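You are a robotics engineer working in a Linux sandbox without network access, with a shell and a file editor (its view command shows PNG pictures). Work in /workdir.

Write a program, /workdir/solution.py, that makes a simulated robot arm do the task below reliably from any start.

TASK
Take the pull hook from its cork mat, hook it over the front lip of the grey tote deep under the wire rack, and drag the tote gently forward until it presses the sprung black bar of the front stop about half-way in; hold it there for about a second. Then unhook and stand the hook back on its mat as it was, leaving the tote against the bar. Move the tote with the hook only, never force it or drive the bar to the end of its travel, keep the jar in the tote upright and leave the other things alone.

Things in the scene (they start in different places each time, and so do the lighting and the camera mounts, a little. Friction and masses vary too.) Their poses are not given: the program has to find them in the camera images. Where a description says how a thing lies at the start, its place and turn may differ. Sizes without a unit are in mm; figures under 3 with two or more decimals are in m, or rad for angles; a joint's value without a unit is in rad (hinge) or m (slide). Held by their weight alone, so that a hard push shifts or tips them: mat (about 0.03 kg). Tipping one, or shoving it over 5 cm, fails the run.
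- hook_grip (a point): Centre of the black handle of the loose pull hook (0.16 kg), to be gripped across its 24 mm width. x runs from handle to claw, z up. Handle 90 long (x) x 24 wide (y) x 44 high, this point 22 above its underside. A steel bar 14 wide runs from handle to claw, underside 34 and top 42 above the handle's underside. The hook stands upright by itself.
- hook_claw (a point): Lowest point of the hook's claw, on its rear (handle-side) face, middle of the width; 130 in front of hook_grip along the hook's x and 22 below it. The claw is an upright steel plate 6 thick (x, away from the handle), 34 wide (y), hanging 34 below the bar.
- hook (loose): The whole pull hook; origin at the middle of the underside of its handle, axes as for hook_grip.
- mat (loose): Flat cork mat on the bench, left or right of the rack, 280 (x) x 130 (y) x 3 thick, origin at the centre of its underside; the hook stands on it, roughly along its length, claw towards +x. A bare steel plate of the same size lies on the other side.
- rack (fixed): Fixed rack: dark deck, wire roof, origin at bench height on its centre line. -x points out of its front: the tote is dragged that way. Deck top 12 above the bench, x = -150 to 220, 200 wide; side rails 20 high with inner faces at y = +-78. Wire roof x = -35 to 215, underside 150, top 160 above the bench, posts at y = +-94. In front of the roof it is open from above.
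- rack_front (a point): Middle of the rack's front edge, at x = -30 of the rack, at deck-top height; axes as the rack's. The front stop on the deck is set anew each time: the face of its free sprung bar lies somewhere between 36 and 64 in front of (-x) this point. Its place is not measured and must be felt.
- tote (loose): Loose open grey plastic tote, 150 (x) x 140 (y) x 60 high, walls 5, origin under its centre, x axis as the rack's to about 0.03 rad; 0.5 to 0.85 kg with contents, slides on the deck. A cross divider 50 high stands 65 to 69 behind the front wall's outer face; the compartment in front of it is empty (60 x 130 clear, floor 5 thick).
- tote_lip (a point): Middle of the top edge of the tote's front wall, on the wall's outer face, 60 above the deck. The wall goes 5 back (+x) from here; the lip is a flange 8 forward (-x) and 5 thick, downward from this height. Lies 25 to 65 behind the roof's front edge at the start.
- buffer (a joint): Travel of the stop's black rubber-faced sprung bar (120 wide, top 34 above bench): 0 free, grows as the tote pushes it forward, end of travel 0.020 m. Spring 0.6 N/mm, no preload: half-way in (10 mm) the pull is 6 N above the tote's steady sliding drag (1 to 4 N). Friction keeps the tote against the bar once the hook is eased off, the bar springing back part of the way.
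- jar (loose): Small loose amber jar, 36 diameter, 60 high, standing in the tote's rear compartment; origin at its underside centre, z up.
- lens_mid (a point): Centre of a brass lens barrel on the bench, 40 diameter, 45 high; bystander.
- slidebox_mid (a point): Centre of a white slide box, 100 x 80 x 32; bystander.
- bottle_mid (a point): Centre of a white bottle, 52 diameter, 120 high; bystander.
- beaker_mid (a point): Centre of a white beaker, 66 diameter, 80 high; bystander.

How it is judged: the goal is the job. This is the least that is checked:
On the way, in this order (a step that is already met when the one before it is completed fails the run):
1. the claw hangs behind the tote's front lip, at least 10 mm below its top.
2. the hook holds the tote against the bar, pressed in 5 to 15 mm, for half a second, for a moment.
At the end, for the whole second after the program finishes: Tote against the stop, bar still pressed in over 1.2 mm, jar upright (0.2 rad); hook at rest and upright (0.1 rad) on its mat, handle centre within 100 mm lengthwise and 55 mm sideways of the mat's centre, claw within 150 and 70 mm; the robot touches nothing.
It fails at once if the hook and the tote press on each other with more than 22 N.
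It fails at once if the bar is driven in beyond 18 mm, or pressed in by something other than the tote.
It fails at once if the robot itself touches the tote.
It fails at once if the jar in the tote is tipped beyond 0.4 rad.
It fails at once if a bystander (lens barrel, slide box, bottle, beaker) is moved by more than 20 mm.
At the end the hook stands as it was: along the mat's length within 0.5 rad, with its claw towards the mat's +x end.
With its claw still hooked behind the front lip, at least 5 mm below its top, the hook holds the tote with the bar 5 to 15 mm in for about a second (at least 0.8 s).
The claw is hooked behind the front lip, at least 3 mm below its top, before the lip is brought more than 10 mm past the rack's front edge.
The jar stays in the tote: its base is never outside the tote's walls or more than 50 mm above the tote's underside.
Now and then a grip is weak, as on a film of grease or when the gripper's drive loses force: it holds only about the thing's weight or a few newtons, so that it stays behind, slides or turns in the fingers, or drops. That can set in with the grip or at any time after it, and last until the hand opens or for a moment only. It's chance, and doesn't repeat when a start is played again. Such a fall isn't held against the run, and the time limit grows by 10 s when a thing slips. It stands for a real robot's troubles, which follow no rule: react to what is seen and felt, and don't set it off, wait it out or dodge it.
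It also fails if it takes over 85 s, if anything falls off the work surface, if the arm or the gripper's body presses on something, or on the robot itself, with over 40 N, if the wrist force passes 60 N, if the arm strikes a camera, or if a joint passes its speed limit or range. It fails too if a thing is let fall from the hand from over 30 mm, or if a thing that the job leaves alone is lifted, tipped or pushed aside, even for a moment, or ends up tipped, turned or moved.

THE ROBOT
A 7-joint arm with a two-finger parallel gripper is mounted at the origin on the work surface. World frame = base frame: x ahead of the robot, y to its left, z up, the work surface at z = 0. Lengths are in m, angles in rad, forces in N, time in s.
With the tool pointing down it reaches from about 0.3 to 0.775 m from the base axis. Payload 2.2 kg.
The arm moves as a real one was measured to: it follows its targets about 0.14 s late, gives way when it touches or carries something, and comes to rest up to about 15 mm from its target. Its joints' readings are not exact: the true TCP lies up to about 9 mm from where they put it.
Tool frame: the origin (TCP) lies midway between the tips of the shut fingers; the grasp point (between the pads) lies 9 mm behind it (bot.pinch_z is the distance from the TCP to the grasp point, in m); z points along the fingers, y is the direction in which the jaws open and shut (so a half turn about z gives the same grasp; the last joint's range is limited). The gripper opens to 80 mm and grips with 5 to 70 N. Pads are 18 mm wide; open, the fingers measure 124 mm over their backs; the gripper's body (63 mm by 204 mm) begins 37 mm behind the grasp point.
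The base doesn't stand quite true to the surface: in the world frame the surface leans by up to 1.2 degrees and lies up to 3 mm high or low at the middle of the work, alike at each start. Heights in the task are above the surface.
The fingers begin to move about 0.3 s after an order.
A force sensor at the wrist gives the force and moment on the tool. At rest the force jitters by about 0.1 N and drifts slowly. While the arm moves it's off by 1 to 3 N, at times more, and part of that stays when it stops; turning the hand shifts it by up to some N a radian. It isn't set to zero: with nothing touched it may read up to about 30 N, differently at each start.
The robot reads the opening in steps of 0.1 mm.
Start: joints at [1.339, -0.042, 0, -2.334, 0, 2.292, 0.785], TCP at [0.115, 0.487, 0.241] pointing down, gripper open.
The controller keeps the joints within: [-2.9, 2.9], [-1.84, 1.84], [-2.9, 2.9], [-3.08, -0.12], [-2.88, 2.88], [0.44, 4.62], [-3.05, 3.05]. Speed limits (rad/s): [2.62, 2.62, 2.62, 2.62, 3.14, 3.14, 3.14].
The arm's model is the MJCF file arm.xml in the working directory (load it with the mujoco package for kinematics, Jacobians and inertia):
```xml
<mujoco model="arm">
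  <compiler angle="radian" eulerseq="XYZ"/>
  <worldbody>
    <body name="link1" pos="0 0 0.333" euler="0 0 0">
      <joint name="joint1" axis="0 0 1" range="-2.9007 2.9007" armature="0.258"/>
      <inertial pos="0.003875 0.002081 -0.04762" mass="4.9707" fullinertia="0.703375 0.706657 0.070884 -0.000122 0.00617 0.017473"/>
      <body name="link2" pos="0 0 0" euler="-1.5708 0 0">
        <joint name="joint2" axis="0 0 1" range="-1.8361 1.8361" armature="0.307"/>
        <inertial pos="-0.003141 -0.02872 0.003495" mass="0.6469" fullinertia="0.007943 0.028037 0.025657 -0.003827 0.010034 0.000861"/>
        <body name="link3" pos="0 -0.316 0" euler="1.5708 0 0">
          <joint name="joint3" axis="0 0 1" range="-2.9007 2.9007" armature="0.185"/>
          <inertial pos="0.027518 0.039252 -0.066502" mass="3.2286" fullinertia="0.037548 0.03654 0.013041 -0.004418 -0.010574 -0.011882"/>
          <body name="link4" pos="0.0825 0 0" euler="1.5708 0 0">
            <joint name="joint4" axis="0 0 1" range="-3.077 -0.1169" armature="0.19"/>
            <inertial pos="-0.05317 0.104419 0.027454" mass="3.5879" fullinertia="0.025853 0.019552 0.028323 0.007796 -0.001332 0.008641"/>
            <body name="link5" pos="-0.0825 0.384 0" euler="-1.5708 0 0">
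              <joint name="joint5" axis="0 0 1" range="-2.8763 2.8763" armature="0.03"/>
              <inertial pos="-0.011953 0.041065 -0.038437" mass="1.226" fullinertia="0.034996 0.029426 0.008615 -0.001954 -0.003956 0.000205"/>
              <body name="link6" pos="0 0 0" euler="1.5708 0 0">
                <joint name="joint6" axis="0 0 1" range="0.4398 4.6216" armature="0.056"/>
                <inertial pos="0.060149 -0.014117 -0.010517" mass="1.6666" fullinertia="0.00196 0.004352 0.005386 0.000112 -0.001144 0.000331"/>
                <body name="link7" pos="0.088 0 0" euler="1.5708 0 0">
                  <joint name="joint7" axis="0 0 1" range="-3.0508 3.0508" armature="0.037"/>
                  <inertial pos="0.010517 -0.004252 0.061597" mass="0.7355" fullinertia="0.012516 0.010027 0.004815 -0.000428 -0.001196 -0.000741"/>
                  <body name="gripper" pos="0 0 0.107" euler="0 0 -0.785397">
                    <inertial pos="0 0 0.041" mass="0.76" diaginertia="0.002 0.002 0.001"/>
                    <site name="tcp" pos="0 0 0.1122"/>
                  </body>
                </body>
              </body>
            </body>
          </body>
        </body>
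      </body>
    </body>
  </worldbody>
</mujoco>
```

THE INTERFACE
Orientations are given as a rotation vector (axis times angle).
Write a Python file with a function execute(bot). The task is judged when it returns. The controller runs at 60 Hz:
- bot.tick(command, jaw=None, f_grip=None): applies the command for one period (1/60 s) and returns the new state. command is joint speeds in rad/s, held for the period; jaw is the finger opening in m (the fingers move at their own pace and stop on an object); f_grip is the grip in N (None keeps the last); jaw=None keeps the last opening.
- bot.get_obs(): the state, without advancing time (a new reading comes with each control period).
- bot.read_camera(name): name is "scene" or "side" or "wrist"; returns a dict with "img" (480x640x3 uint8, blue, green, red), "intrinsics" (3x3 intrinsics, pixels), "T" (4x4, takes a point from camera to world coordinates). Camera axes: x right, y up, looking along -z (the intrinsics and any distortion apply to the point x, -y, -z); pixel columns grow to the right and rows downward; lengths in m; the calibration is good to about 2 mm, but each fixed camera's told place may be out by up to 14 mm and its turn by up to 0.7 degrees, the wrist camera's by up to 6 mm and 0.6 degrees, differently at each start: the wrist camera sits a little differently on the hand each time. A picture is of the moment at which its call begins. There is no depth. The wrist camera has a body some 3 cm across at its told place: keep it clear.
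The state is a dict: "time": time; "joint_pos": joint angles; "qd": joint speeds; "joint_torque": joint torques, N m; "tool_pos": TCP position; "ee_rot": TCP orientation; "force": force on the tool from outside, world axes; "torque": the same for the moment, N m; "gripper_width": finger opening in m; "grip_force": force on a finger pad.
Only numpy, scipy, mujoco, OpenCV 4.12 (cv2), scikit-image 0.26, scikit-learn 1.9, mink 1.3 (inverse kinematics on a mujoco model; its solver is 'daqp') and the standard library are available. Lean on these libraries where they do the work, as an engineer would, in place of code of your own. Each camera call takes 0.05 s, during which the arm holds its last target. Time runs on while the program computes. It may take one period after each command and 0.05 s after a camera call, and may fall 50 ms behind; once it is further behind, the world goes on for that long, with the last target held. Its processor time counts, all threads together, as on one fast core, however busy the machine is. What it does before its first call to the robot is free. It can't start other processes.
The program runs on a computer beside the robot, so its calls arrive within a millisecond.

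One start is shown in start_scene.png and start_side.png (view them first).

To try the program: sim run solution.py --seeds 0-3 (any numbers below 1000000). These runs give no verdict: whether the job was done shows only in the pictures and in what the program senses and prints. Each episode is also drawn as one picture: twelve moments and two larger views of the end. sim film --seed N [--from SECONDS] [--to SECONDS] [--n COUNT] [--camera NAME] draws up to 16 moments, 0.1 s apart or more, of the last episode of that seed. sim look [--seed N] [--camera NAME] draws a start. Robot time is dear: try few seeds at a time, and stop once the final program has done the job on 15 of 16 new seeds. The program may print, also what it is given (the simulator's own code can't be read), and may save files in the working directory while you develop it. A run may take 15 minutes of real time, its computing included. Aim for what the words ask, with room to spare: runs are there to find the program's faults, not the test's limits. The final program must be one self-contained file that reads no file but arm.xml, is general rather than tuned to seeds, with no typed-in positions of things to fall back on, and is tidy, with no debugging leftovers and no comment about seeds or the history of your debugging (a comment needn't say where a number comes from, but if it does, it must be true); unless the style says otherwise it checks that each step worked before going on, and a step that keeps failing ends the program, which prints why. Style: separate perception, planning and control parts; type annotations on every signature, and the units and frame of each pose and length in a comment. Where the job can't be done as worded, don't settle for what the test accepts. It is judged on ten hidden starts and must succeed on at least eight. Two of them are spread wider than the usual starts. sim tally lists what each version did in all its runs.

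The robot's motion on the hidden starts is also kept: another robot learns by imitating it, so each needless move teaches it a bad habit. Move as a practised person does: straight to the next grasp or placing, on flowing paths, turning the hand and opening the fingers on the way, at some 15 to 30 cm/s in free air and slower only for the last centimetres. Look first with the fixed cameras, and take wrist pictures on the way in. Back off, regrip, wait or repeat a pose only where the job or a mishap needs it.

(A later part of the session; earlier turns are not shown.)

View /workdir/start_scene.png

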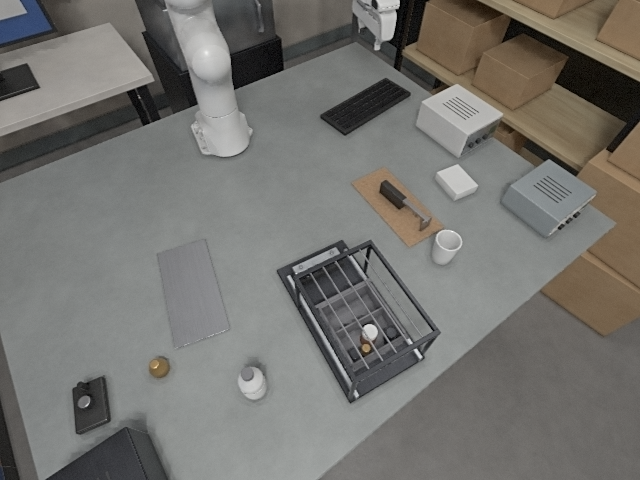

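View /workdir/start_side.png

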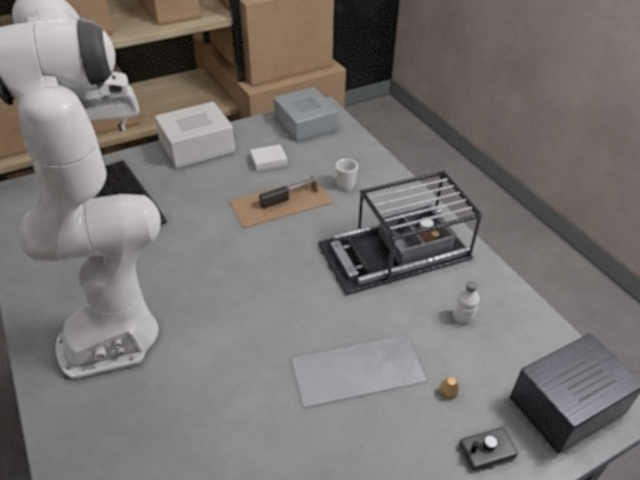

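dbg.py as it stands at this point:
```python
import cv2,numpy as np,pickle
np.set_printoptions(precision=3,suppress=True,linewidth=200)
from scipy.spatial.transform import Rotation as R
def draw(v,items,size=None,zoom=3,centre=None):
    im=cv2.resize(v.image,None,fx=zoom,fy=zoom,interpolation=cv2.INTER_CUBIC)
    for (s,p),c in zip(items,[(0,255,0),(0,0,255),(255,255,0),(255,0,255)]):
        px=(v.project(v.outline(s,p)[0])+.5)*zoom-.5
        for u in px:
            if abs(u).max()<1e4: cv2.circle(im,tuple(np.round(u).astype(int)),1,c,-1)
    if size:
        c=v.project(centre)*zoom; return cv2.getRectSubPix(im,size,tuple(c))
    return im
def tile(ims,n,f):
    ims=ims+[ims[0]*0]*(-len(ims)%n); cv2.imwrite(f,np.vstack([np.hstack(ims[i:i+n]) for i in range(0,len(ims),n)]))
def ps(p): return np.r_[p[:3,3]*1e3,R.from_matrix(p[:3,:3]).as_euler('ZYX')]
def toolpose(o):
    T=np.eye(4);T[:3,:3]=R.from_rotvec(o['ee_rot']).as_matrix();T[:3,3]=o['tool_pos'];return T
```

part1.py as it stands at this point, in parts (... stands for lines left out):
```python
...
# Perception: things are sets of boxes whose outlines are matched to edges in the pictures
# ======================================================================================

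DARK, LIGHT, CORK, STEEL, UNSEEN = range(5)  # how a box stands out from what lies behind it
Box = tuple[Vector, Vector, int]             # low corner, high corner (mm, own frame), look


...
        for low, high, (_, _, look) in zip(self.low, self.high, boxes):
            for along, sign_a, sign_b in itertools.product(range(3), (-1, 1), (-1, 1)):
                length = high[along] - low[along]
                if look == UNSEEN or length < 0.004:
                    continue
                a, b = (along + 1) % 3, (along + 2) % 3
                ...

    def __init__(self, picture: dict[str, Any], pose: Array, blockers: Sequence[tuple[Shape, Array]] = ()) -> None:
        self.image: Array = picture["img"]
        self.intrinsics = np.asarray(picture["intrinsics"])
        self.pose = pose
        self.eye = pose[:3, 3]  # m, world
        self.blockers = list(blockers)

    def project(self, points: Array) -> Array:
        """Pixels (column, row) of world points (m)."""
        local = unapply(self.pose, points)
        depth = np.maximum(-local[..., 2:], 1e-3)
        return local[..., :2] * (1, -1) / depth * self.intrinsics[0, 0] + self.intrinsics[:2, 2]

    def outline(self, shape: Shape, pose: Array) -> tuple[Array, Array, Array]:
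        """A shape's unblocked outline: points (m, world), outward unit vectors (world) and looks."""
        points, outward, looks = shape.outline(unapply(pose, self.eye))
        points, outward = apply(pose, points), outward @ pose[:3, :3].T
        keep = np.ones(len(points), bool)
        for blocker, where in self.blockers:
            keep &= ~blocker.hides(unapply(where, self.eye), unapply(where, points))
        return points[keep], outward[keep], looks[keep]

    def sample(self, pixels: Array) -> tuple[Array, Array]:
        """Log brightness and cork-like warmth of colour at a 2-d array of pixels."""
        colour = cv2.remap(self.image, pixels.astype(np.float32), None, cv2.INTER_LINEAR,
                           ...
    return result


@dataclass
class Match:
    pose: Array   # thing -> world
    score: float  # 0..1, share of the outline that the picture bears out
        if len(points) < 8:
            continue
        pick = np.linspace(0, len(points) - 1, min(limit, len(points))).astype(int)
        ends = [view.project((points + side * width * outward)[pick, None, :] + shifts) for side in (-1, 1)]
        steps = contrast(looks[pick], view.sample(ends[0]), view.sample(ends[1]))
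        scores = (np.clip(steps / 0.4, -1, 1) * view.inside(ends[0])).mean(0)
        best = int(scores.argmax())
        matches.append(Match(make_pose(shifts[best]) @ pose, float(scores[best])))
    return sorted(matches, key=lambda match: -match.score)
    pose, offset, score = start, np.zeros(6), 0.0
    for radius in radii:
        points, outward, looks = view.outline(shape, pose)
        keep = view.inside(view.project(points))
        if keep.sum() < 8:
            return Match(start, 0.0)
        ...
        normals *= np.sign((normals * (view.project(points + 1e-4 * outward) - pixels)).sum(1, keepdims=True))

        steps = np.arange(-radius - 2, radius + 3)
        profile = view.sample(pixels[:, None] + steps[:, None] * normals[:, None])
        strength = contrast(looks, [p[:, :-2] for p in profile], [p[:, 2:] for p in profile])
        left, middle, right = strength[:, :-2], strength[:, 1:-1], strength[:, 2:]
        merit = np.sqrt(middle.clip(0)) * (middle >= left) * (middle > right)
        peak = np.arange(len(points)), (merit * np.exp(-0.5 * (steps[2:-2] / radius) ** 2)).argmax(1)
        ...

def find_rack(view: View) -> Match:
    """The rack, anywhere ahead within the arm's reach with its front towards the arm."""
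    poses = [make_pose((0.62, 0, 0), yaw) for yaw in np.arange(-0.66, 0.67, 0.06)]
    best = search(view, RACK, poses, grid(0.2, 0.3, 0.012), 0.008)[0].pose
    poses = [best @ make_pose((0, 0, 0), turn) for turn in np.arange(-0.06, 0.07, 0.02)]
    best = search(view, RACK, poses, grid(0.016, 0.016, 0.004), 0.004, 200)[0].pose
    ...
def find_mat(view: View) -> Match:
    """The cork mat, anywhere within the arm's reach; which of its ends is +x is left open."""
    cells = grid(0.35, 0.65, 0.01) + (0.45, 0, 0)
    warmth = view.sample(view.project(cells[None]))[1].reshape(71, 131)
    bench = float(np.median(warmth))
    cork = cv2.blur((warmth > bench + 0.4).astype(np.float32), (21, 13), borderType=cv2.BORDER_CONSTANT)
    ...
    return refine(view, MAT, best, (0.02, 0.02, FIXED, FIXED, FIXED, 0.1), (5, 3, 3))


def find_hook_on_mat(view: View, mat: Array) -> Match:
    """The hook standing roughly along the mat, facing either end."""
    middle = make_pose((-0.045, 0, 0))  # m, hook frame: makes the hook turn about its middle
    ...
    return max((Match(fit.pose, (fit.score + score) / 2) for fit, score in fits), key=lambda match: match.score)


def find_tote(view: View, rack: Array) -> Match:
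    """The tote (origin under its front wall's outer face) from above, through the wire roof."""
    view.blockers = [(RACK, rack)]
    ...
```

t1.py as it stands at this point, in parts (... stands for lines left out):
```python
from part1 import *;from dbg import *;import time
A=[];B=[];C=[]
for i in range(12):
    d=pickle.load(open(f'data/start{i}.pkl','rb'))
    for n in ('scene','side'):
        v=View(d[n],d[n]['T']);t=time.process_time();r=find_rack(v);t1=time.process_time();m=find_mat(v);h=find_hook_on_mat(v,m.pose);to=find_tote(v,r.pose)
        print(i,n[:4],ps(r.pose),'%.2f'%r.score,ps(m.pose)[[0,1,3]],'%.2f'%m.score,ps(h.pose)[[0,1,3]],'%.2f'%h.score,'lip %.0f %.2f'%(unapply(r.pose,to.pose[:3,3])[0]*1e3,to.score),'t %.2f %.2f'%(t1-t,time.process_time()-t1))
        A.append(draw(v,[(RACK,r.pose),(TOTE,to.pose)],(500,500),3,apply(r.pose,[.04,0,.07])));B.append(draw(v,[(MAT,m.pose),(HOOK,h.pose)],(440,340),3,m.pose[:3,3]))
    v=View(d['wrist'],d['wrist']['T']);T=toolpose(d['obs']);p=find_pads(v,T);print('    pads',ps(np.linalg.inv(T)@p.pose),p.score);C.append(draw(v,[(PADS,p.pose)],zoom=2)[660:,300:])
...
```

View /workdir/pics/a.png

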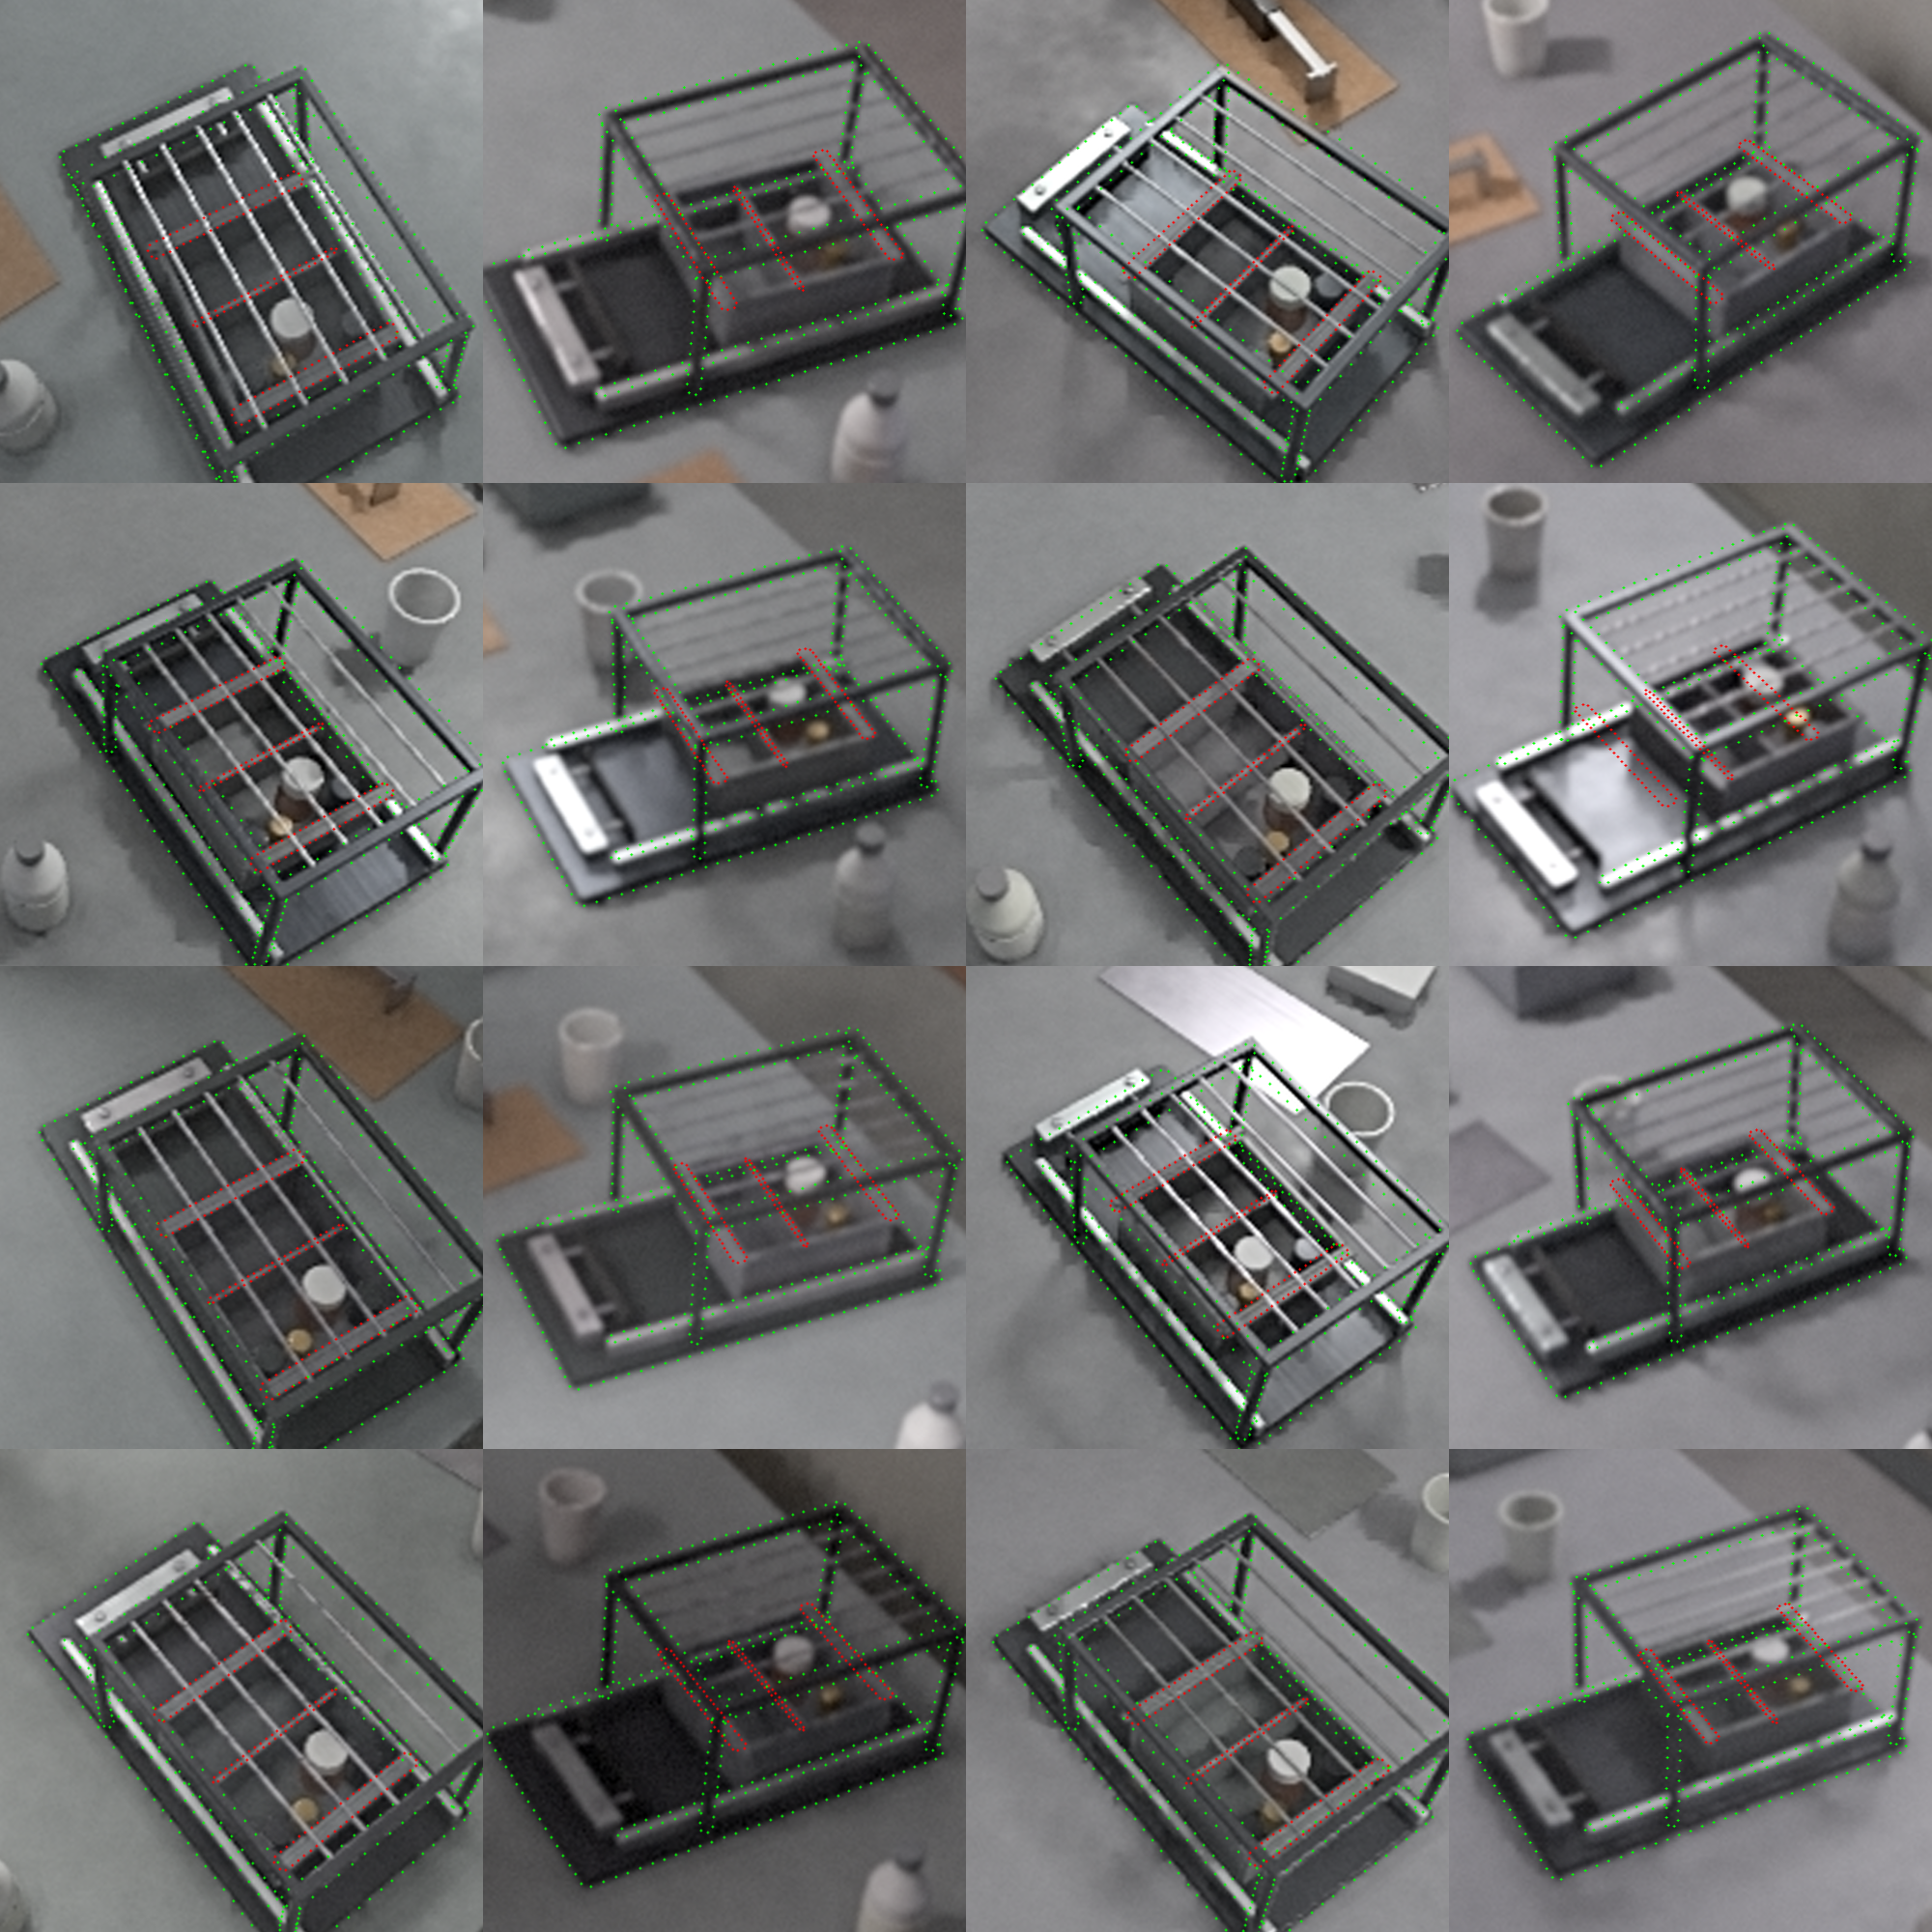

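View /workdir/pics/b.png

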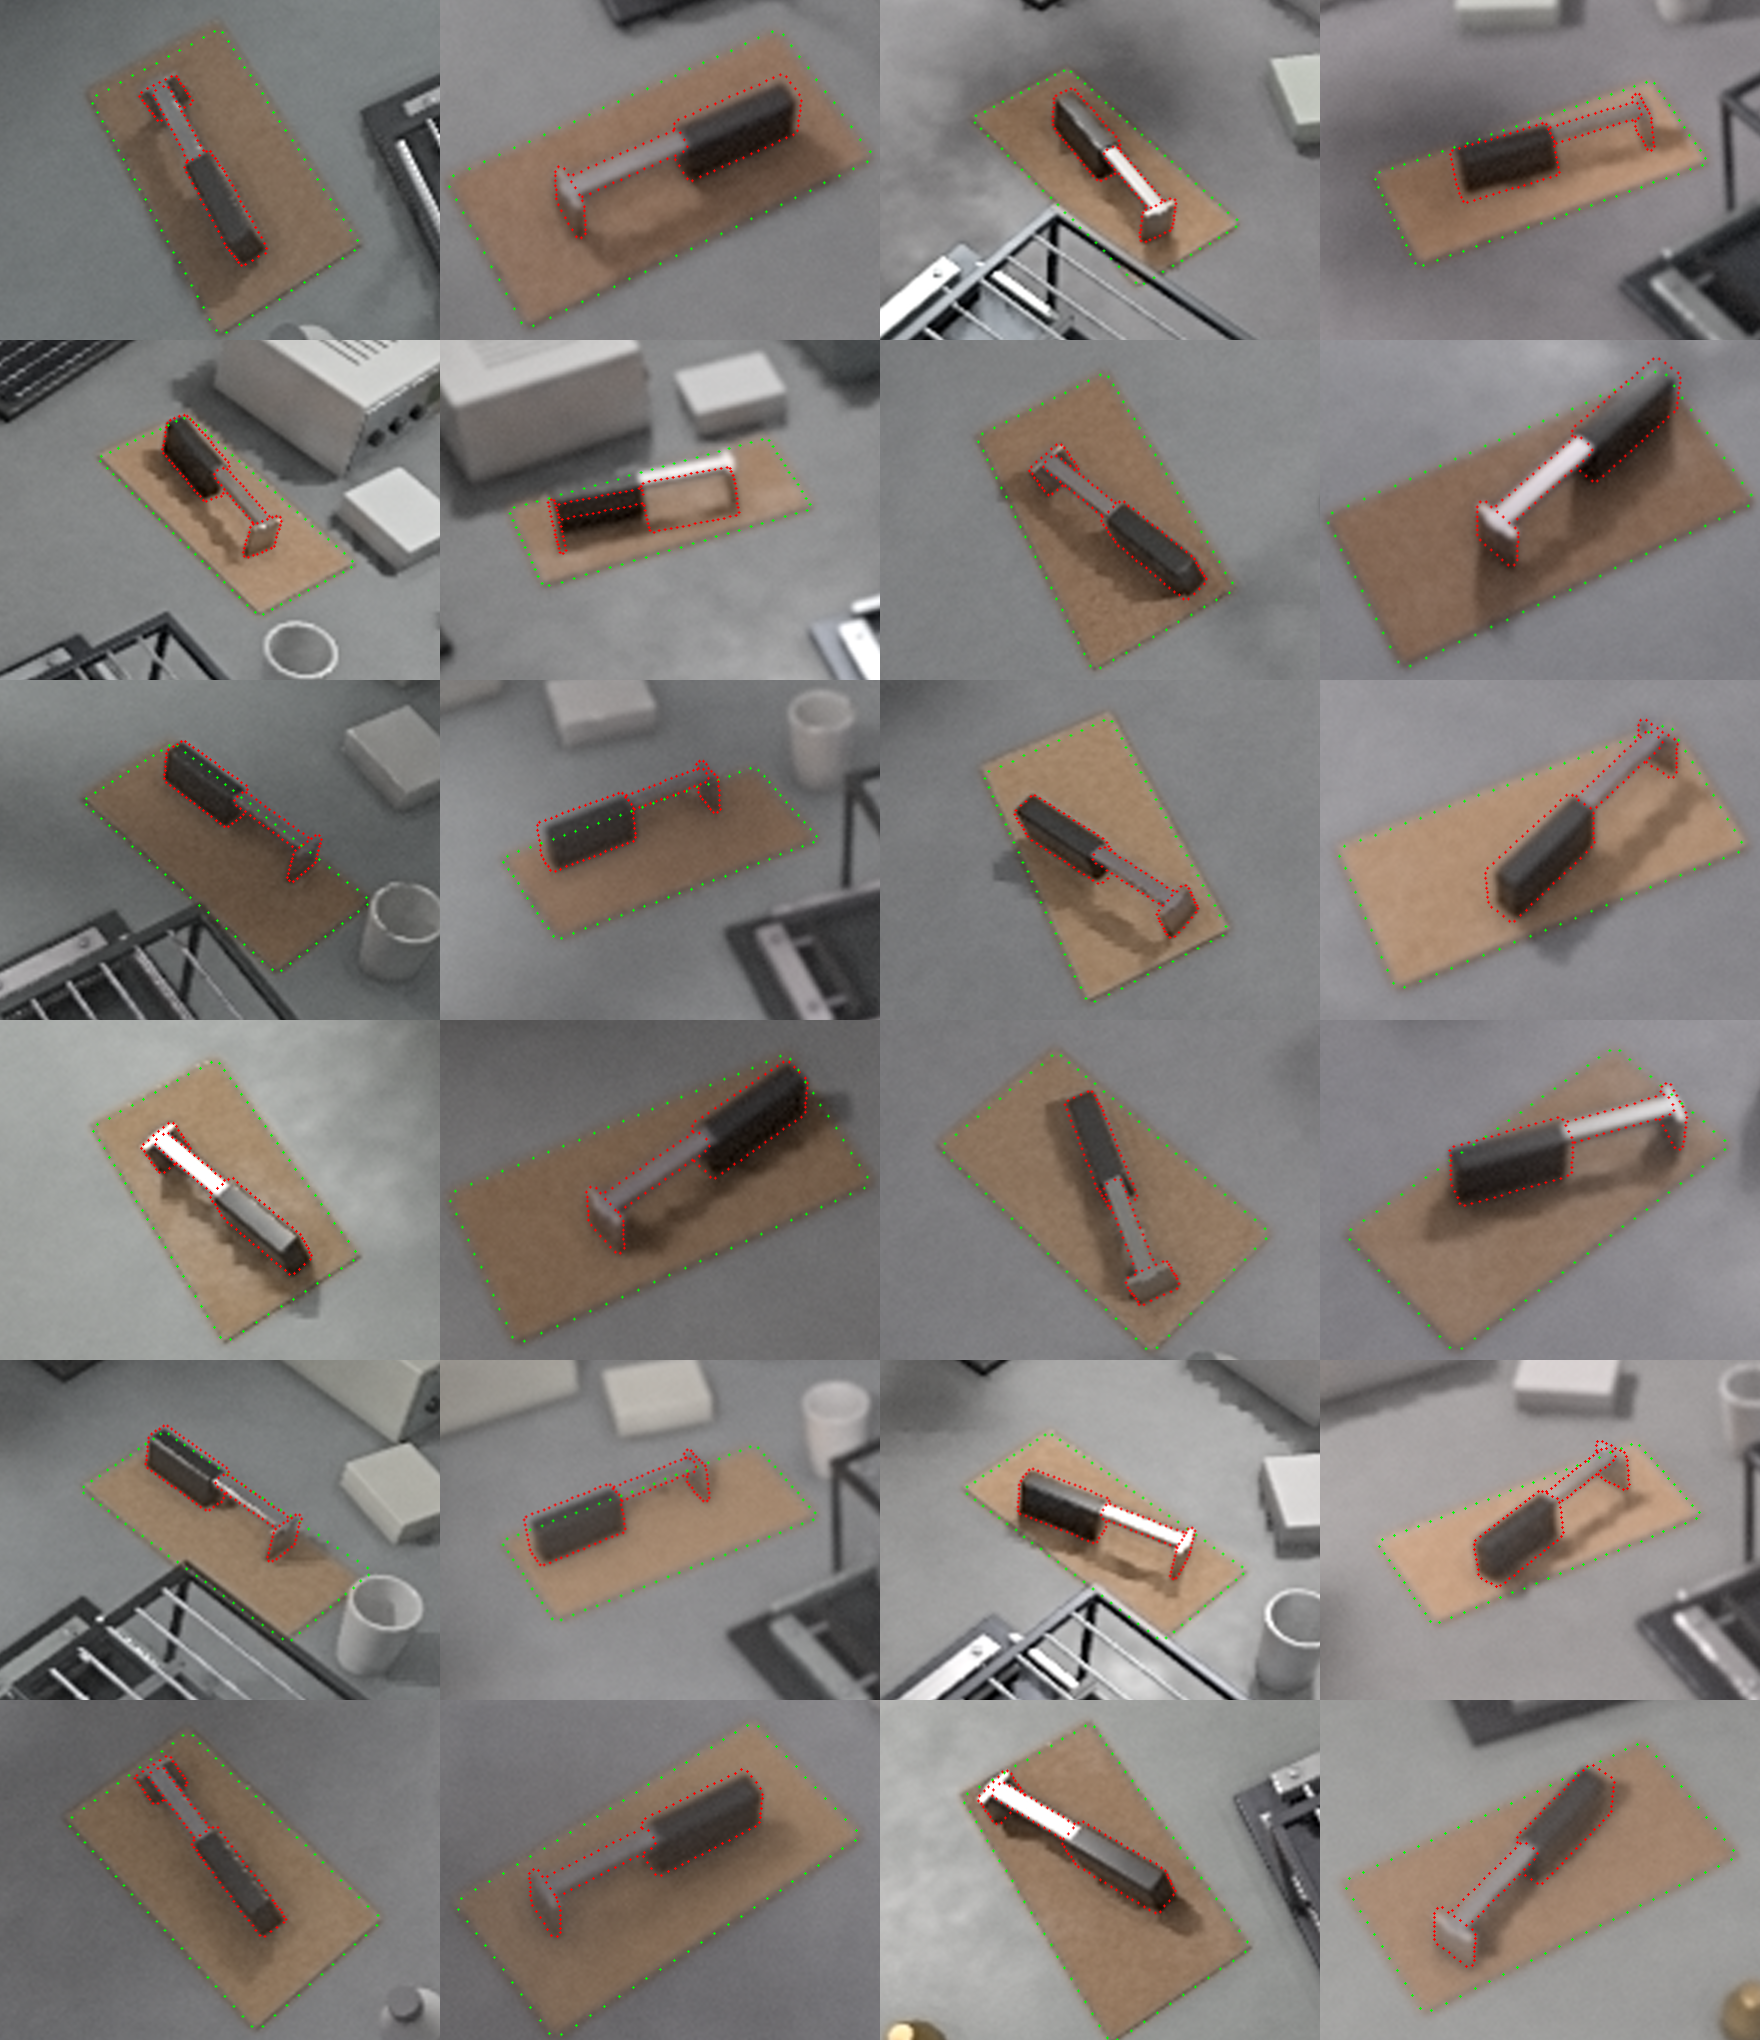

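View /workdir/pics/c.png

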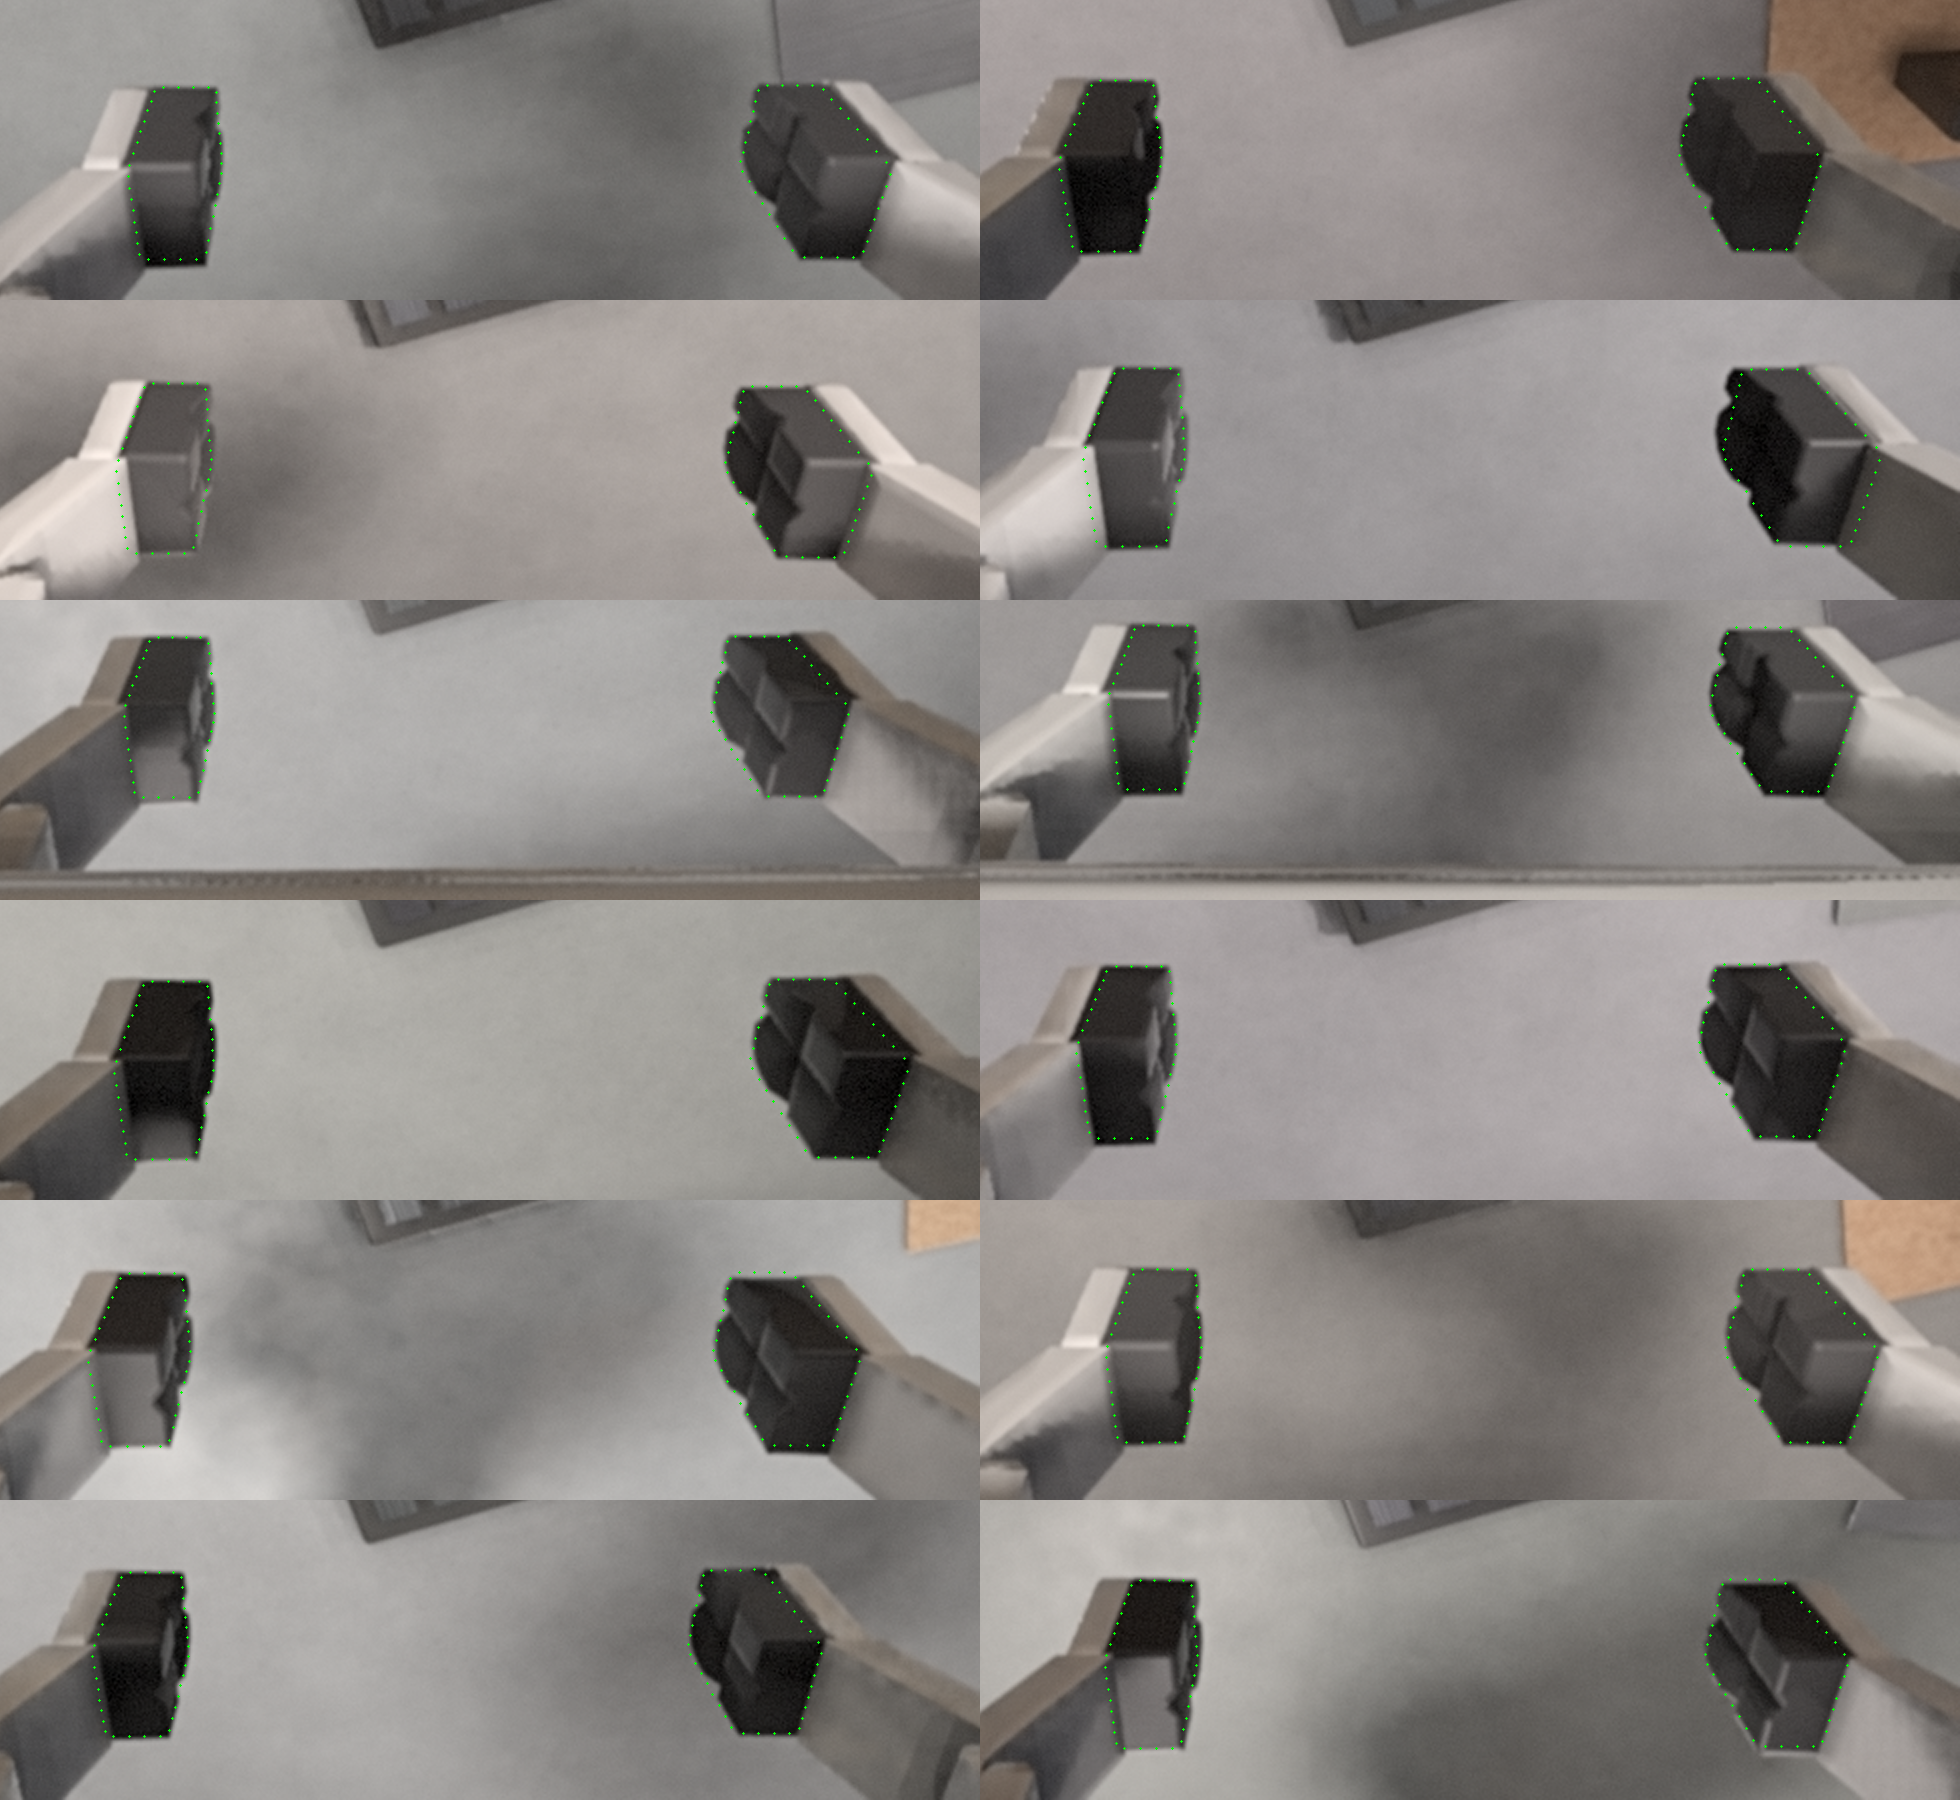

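```bash
cd /workdir; python - <<'E'
s=open('part1.py').read()
def rep(a,b):
    global s
    assert a in s,a
    s=s.replace(a,b)
rep("DARK, LIGHT, CORK, STEEL, UNSEEN = range(5)  # how","DARK, LIGHT, CORK, STEEL = range(4)  # how")
rep("Box = tuple[Vector, Vector, int]             # low","Box = tuple[Vector, Vector, int]     # low")
rep("look == UNSEEN or length","length")
rep('''    def project(self, points: Array) -> Array:
        """Pixels (column, row) of world points (m)."""
        local = unapply(self.pose, points)
        depth = np.maximum(-local[..., 2:], 1e-3)
        return local[..., :2] * (1, -1) / depth * self.intrinsics[0, 0] + self.intrinsics[:2, 2]
''','''    def project(self, points: Array) -> Array:
        """Pixels (column, row) of world points (m)."""
        rays = (points - self.eye) @ self.lens.T
        return rays[..., :2] / np.maximum(rays[..., 2:], 1e-3)

    def project_shifted(self, points: Array, shifts: Array) -> tuple[Array, Array]:
        """Columns and rows of each world point (m, down the result) under each shift (m, across it)."""
        rays, steps = (self.lens @ (points - self.eye).T).astype("f4"), (self.lens @ shifts.T).astype("f4")
        depth = np.maximum(rays[2, :, None] + steps[2], 1e-3)
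        return (rays[0, :, None] + steps[0]) / depth, (rays[1, :, None] + steps[1]) / depth
''')
rep('''        self.intrinsics = np.asarray(picture["intrinsics"])
        self.pose = pose
''','''        self.lens = np.asarray(picture["intrinsics"]) @ np.diag([1, -1, -1]) @ pose[:3, :3].T
''')
a=s.index('    def sample(');b=s.index('@dataclass\nclass Match')
s=s[:a]+'''    def sample(self, columns: Array, rows: Array) -> tuple[Array, Array]:
        """Brightness and cork-like warmth of colour at a 2-d array of pixels."""
        colour = cv2.remap(self.image, np.asarray(columns, "f4"), np.asarray(rows, "f4"), cv2.INTER_LINEAR,
                           borderMode=cv2.BORDER_REPLICATE)
        blue, green, red = (plane.astype("f4") for plane in cv2.split(colour))
        base = red + blue + 40
        return base + green, 3 * (red - blue) / base

    def inside(self, columns: Array, rows: Array) -> Array:
        """Which pixels lie within the picture."""
        height, width = self.image.shape[:2]
        return (columns > 3) & (columns < width - 4) & (rows > 3) & (rows < height - 4)


def contrast(looks: Array, brighter: Array, warmer: Array) -> Array:
    """How well outward steps in relative brightness and in warmth suit the look of each row."""
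    result = brighter.copy()
    result[looks == LIGHT] *= -1
    result[looks == CORK] = -warmer[looks == CORK]
    result[looks == STEEL] = np.maximum(0.7 * np.abs(brighter[looks == STEEL]), warmer[looks == STEEL])
    return result


'''+s[b:]
rep('''        ends = [view.project((points + side * width * outward)[pick, None, :] + shifts) for side in (-1, 1)]
        steps = contrast(looks[pick], view.sample(ends[0]), view.sample(ends[1]))
        scores = (np.clip(steps / 0.4, -1, 1) * view.inside(ends[0])).mean(0)
''','''        ends = [view.project_shifted((points + side * width * outward)[pick], shifts) for side in (-1, 1)]
        (inner, inner_warmth), (outer, outer_warmth) = view.sample(*ends[0]), view.sample(*ends[1])
        steps = contrast(looks[pick], 2 * (outer - inner) / (outer + inner), outer_warmth - inner_warmth)
        scores = (np.clip(steps / 0.4, -1, 1) * view.inside(*ends[0])).mean(0)
''')
rep("view.inside(view.project(points))","view.inside(*view.project(points).T)")
rep('''        profile = view.sample(pixels[:, None] + steps[:, None] * normals[:, None])
        strength = contrast(looks, [p[:, :-2] for p in profile], [p[:, 2:] for p in profile])
''','''        level, warmth = view.sample(pixels[:, :1] + steps * normals[:, :1], pixels[:, 1:] + steps * normals[:, 1:])
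        strength = contrast(looks, (level[:, 2:] - level[:, :-2]) / level.mean(1, keepdims=True),
                            warmth[:, 2:] - warmth[:, :-2])
''')
rep("view.sample(view.project(cells[None]))[1].reshape(71, 131)","view.sample(*view.project(cells).T.reshape(2, 71, 131))[1]")
rep("view.sample(*view.project(cells).T.reshape(2, 71, 131))[1]","view.sample(*np.ascontiguousarray(view.project(cells).T).reshape(2, 71, 131))[1]")
rep("grid(0.2, 0.3, 0.012), 0.008)","grid(0.2, 0.3, 0.013), 0.008, 70)")
rep("np.arange(-0.66, 0.67, 0.06)","np.arange(-0.63, 0.64, 0.07)")
a=s.index('def find_hook_on_mat');b=s.index('def find_tote')
s=s[:a]+'''def rate_hook(view: View, pose: Array) -> Match:
    """Polish a guess at the hook; one whose handle is not darker than what lies round it scores low."""
    fit = refine(view, HOOK, pose, (0.01, 0.01, FIXED, FIXED, FIXED, 0.1), (3, 3, 2))
    levels = []
    for points in (grid(0.04, 0.008, 0.004) + (0, 0, 0.022), grid(0.12, 0.09, 0.015) + (0.045, 0, 0)):
        levels.append(view.sample(*view.project_shifted(fit.pose[None, :3, 3], points @ fit.pose[:3, :3].T))[0])
    darkness = float(np.clip(2.5 * (1 - levels[0].mean() / np.median(levels[1])), 0, 1))
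    return Match(fit.pose, fit.score * (0.3 + 0.7 * darkness))


def find_hook_on_mat(view: View, mat: Array, end: float) -> Match:
    """The hook standing roughly along the mat, turned by about end (rad, 0 or pi) from its x axis."""
    middle = make_pose((-0.045, 0, 0))  # m, hook frame: makes the hook turn about its middle
    poses = [mat @ make_pose((0, 0, 0.003), end + turn) @ middle for turn in np.arange(-0.63, 0.64, 0.09)]
    found = search(view, HOOK, poses, grid(0.072, 0.054, 0.006, yaw_of(mat)), 0.005, 60)[:3]
    return max((rate_hook(view, match.pose) for match in found), key=lambda match: match.score)


'''+s[b:]
open('part1.py','w').write(s)
E
cat > t1.py <<'E'
from part1 import *;from dbg import *;import time,part1
P=[]
for i in range(12):
    d=pickle.load(open(f'data/start{i}.pkl','rb'))
    for n in ('scene','side'):
        v=View(d[n],d[n]['T']);t=time.process_time();r=find_rack(v);t1=time.process_time();m=find_mat(v);h=[find_hook_on_mat(v,m.pose,e) for e in (0,np.pi)];to=find_tote(v,r.pose)
        print(i,n[:4],ps(r.pose),'%.2f'%r.score,ps(m.pose)[[0,1,3]],'%.2f'%m.score,'%.2f %.2f'%(h[0].score,h[1].score),'lip %.0f %.2f'%(unapply(r.pose,to.pose[:3,3])[0]*1e3,to.score),'t %.2f %.2f'%(t1-t,time.process_time()-t1))
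    v=View(d['wrist'],d['wrist']['T']);P.append((v,toolpose(d['obs'])))
import itertools
res=[]
for hx,yi,yo,h in itertools.product((7.5,8,8.5,9),(41,),(48,49,50,51),(15,16,17)):
    part1.PADS=Shape(mirrored(((-hx,yi,-h),(hx,yo,0),DARK)),0.002)
    f=[find_pads(v,T) for v,T in P];o=np.array([ps(np.linalg.inv(T)@p.pose)[:3] for p,(v,T) in zip(f,P)])
    res.append((np.mean([p.score for p in f]),hx,yo,h,o.mean(0),o.std(0)))
for r in sorted(res,key=lambda r:-r[0])[:6]:print(r)
E
OMP_NUM_THREADS=1 python t1.py
```

```text
0 scen [ 599.318 -148.481   16.239   -0.154    0.008    0.012] 0.80 [ 393.049 -348.634   -0.029] 0.84 0.20 0.82 lip 12 0.54 t 0.32 0.28
0 side [ 594.244 -146.577   -4.417   -0.15     0.013   -0.003] 0.80 [ 398.566 -347.305   -0.034] 0.99 0.19 0.66 lip 13 0.58 t 0.39 0.42
1 scen [569.031  19.979  -5.791  -0.281   0.001  -0.002] 0.33 [431.795 220.433  -0.066] 0.87 0.57 0.46 lip 18 0.20 t 0.31 0.24
1 side [577.765 -36.504  -8.32    0.128   0.011  -0.006] 0.78 [421.978 206.789  -0.089] 0.88 0.63 0.43 lip 12 0.45 t 0.27 0.24
2 scen [625.478  87.456   0.314  -0.121   0.009  -0.005] 0.73 [446.655 445.591  -0.1  ] 0.81 0.95 0.39 lip 4 0.62 t 0.34 0.39
2 side [645.546  88.036   7.344  -0.126   0.004   0.   ] 0.73 [467.728 452.091  -0.097] 0.72 0.77 0.24 lip 5 0.54 t 0.25 0.23
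3 scen [637.631 -61.992  -4.399   0.024   0.      0.008] 0.67 [ 377.799 -334.523   -0.058] 1.00 0.39 0.91 lip 22 0.65 t 0.24 0.30
3 side [643.962 -65.74   -7.638   0.015   0.009  -0.007] 0.70 [ 382.776 -336.606   -0.064] 0.89 0.38 0.66 lip -29 0.34 t 0.31 0.41
4 scen [665.335   0.678  11.522  -0.127   0.008   0.006] 0.83 [525.982 259.705   0.029] 0.66 0.77 0.44 lip 25 0.70 t 0.39 0.41
4 side [666.314   1.746  -5.941  -0.129   0.007  -0.007] 0.74 [526.651 250.342   0.018] 0.85 0.63 0.33 lip 25 0.36 t 0.36 0.38
5 scen [609.015  79.828   7.167  -0.059   0.009  -0.003] 0.62 [ 362.244 -267.928   -0.122] 0.73 0.95 0.43 lip -6 0.46 t 0.31 0.33
5 side [604.049  99.506   3.387  -0.068   0.004  -0.002] 0.74 [ 361.218 -246.776   -0.134] 0.83 0.65 0.38 lip -3 0.38 t 0.30 0.28
6 scen [661.311 -45.384   7.669  -0.031   0.006   0.018] 0.77 [ 326.031 -311.348   -0.011] 1.00 0.54 0.61 lip 17 0.73 t 0.31 0.32
6 side [669.228 -36.055   5.551  -0.045  -0.002  -0.001] 0.83 [ 337.097 -295.227   -0.026] 0.97 0.46 0.84 lip 17 0.23 t 0.38 0.41
7 scen [634.176  36.993   3.593  -0.094   0.006  -0.003] 0.71 [ 453.431 -288.861    0.14 ] 0.85 0.88 0.38 lip 25 0.74 t 0.30 0.32
7 side [637.884  46.076  -6.935  -0.085   0.003   0.001] 0.64 [ 462.46  -285.917    0.148] 0.86 0.74 0.33 lip 26 0.42 t 0.34 0.32
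8 scen [643.308  56.885  -7.569   0.088   0.004  -0.009] 0.75 [501.091 312.341   0.106] 0.57 0.71 0.31 lip -3 0.64 t 0.35 0.33
8 side [628.33   51.307  -9.608   0.078   0.011   0.001] 0.78 [477.282 295.609   0.024] 0.86 0.62 0.23 lip -1 0.29 t 0.25 0.28
9 scen [632.162  39.609   8.459   0.082   0.003  -0.006] 0.72 [449.375 293.888   0.077] 0.85 0.94 0.32 lip -5 0.39 t 0.30 0.29
9 side [622.88   49.889  -4.056   0.09    0.01    0.001] 0.77 [441.573 294.907   0.057] 0.86 0.70 0.42 lip -5 0.54 t 0.30 0.32
10 scen [646.026 -37.231  10.829  -0.115   0.001  -0.002] 0.73 [ 422.173 -314.684    0.12 ] 0.84 0.47 0.82 lip 10 0.57 t 0.36 0.36
10 side [630.373 -25.541   2.279  -0.104   0.006   0.002] 0.81 [ 413.095 -304.75     0.122] 0.96 0.29 0.70 lip 9 0.48 t 0.31 0.31
11 scen [637.334 -98.666  -0.605  -0.128   0.012  -0.017] 0.74 [ 462.   -302.85    0.02] 0.97 0.48 0.69 lip 26 0.64 t 0.36 0.30
11 side [652.352 -80.468   4.82   -0.137  -0.002   0.005] 0.74 [ 479.453 -283.34     0.017] 0.96 0.41 0.71 lip 27 0.22 t 0.34 0.35
(np.float64(0.685272827744484), 8, 51, 15, array([-3.596,  1.071,  0.706]), array([2.513, 2.222, 2.646]))
(np.float64(0.6813648541768392), 7.5, 51, 15, array([-3.351,  1.066,  0.774]), array([2.517, 2.209, 2.643]))
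(np.float64(0.676272839307785), 8.5, 51, 16, array([-3.844,  1.11 ,  0.552]), array([2.589, 2.312, 2.673]))
(np.float64(0.668009395400683), 8, 51, 16, array([-3.513,  1.126,  0.408]), array([2.42 , 2.222, 2.524]))
(np.float64(0.6668026745319366), 8, 49, 17, array([-3.427,  0.987,  0.541]), array([2.379, 2.171, 2.542]))
(np.float64(0.6656674221158028), 9, 51, 15, array([-4.603,  1.02 ,  0.616]), array([2.504, 2.255, 2.606]))
```

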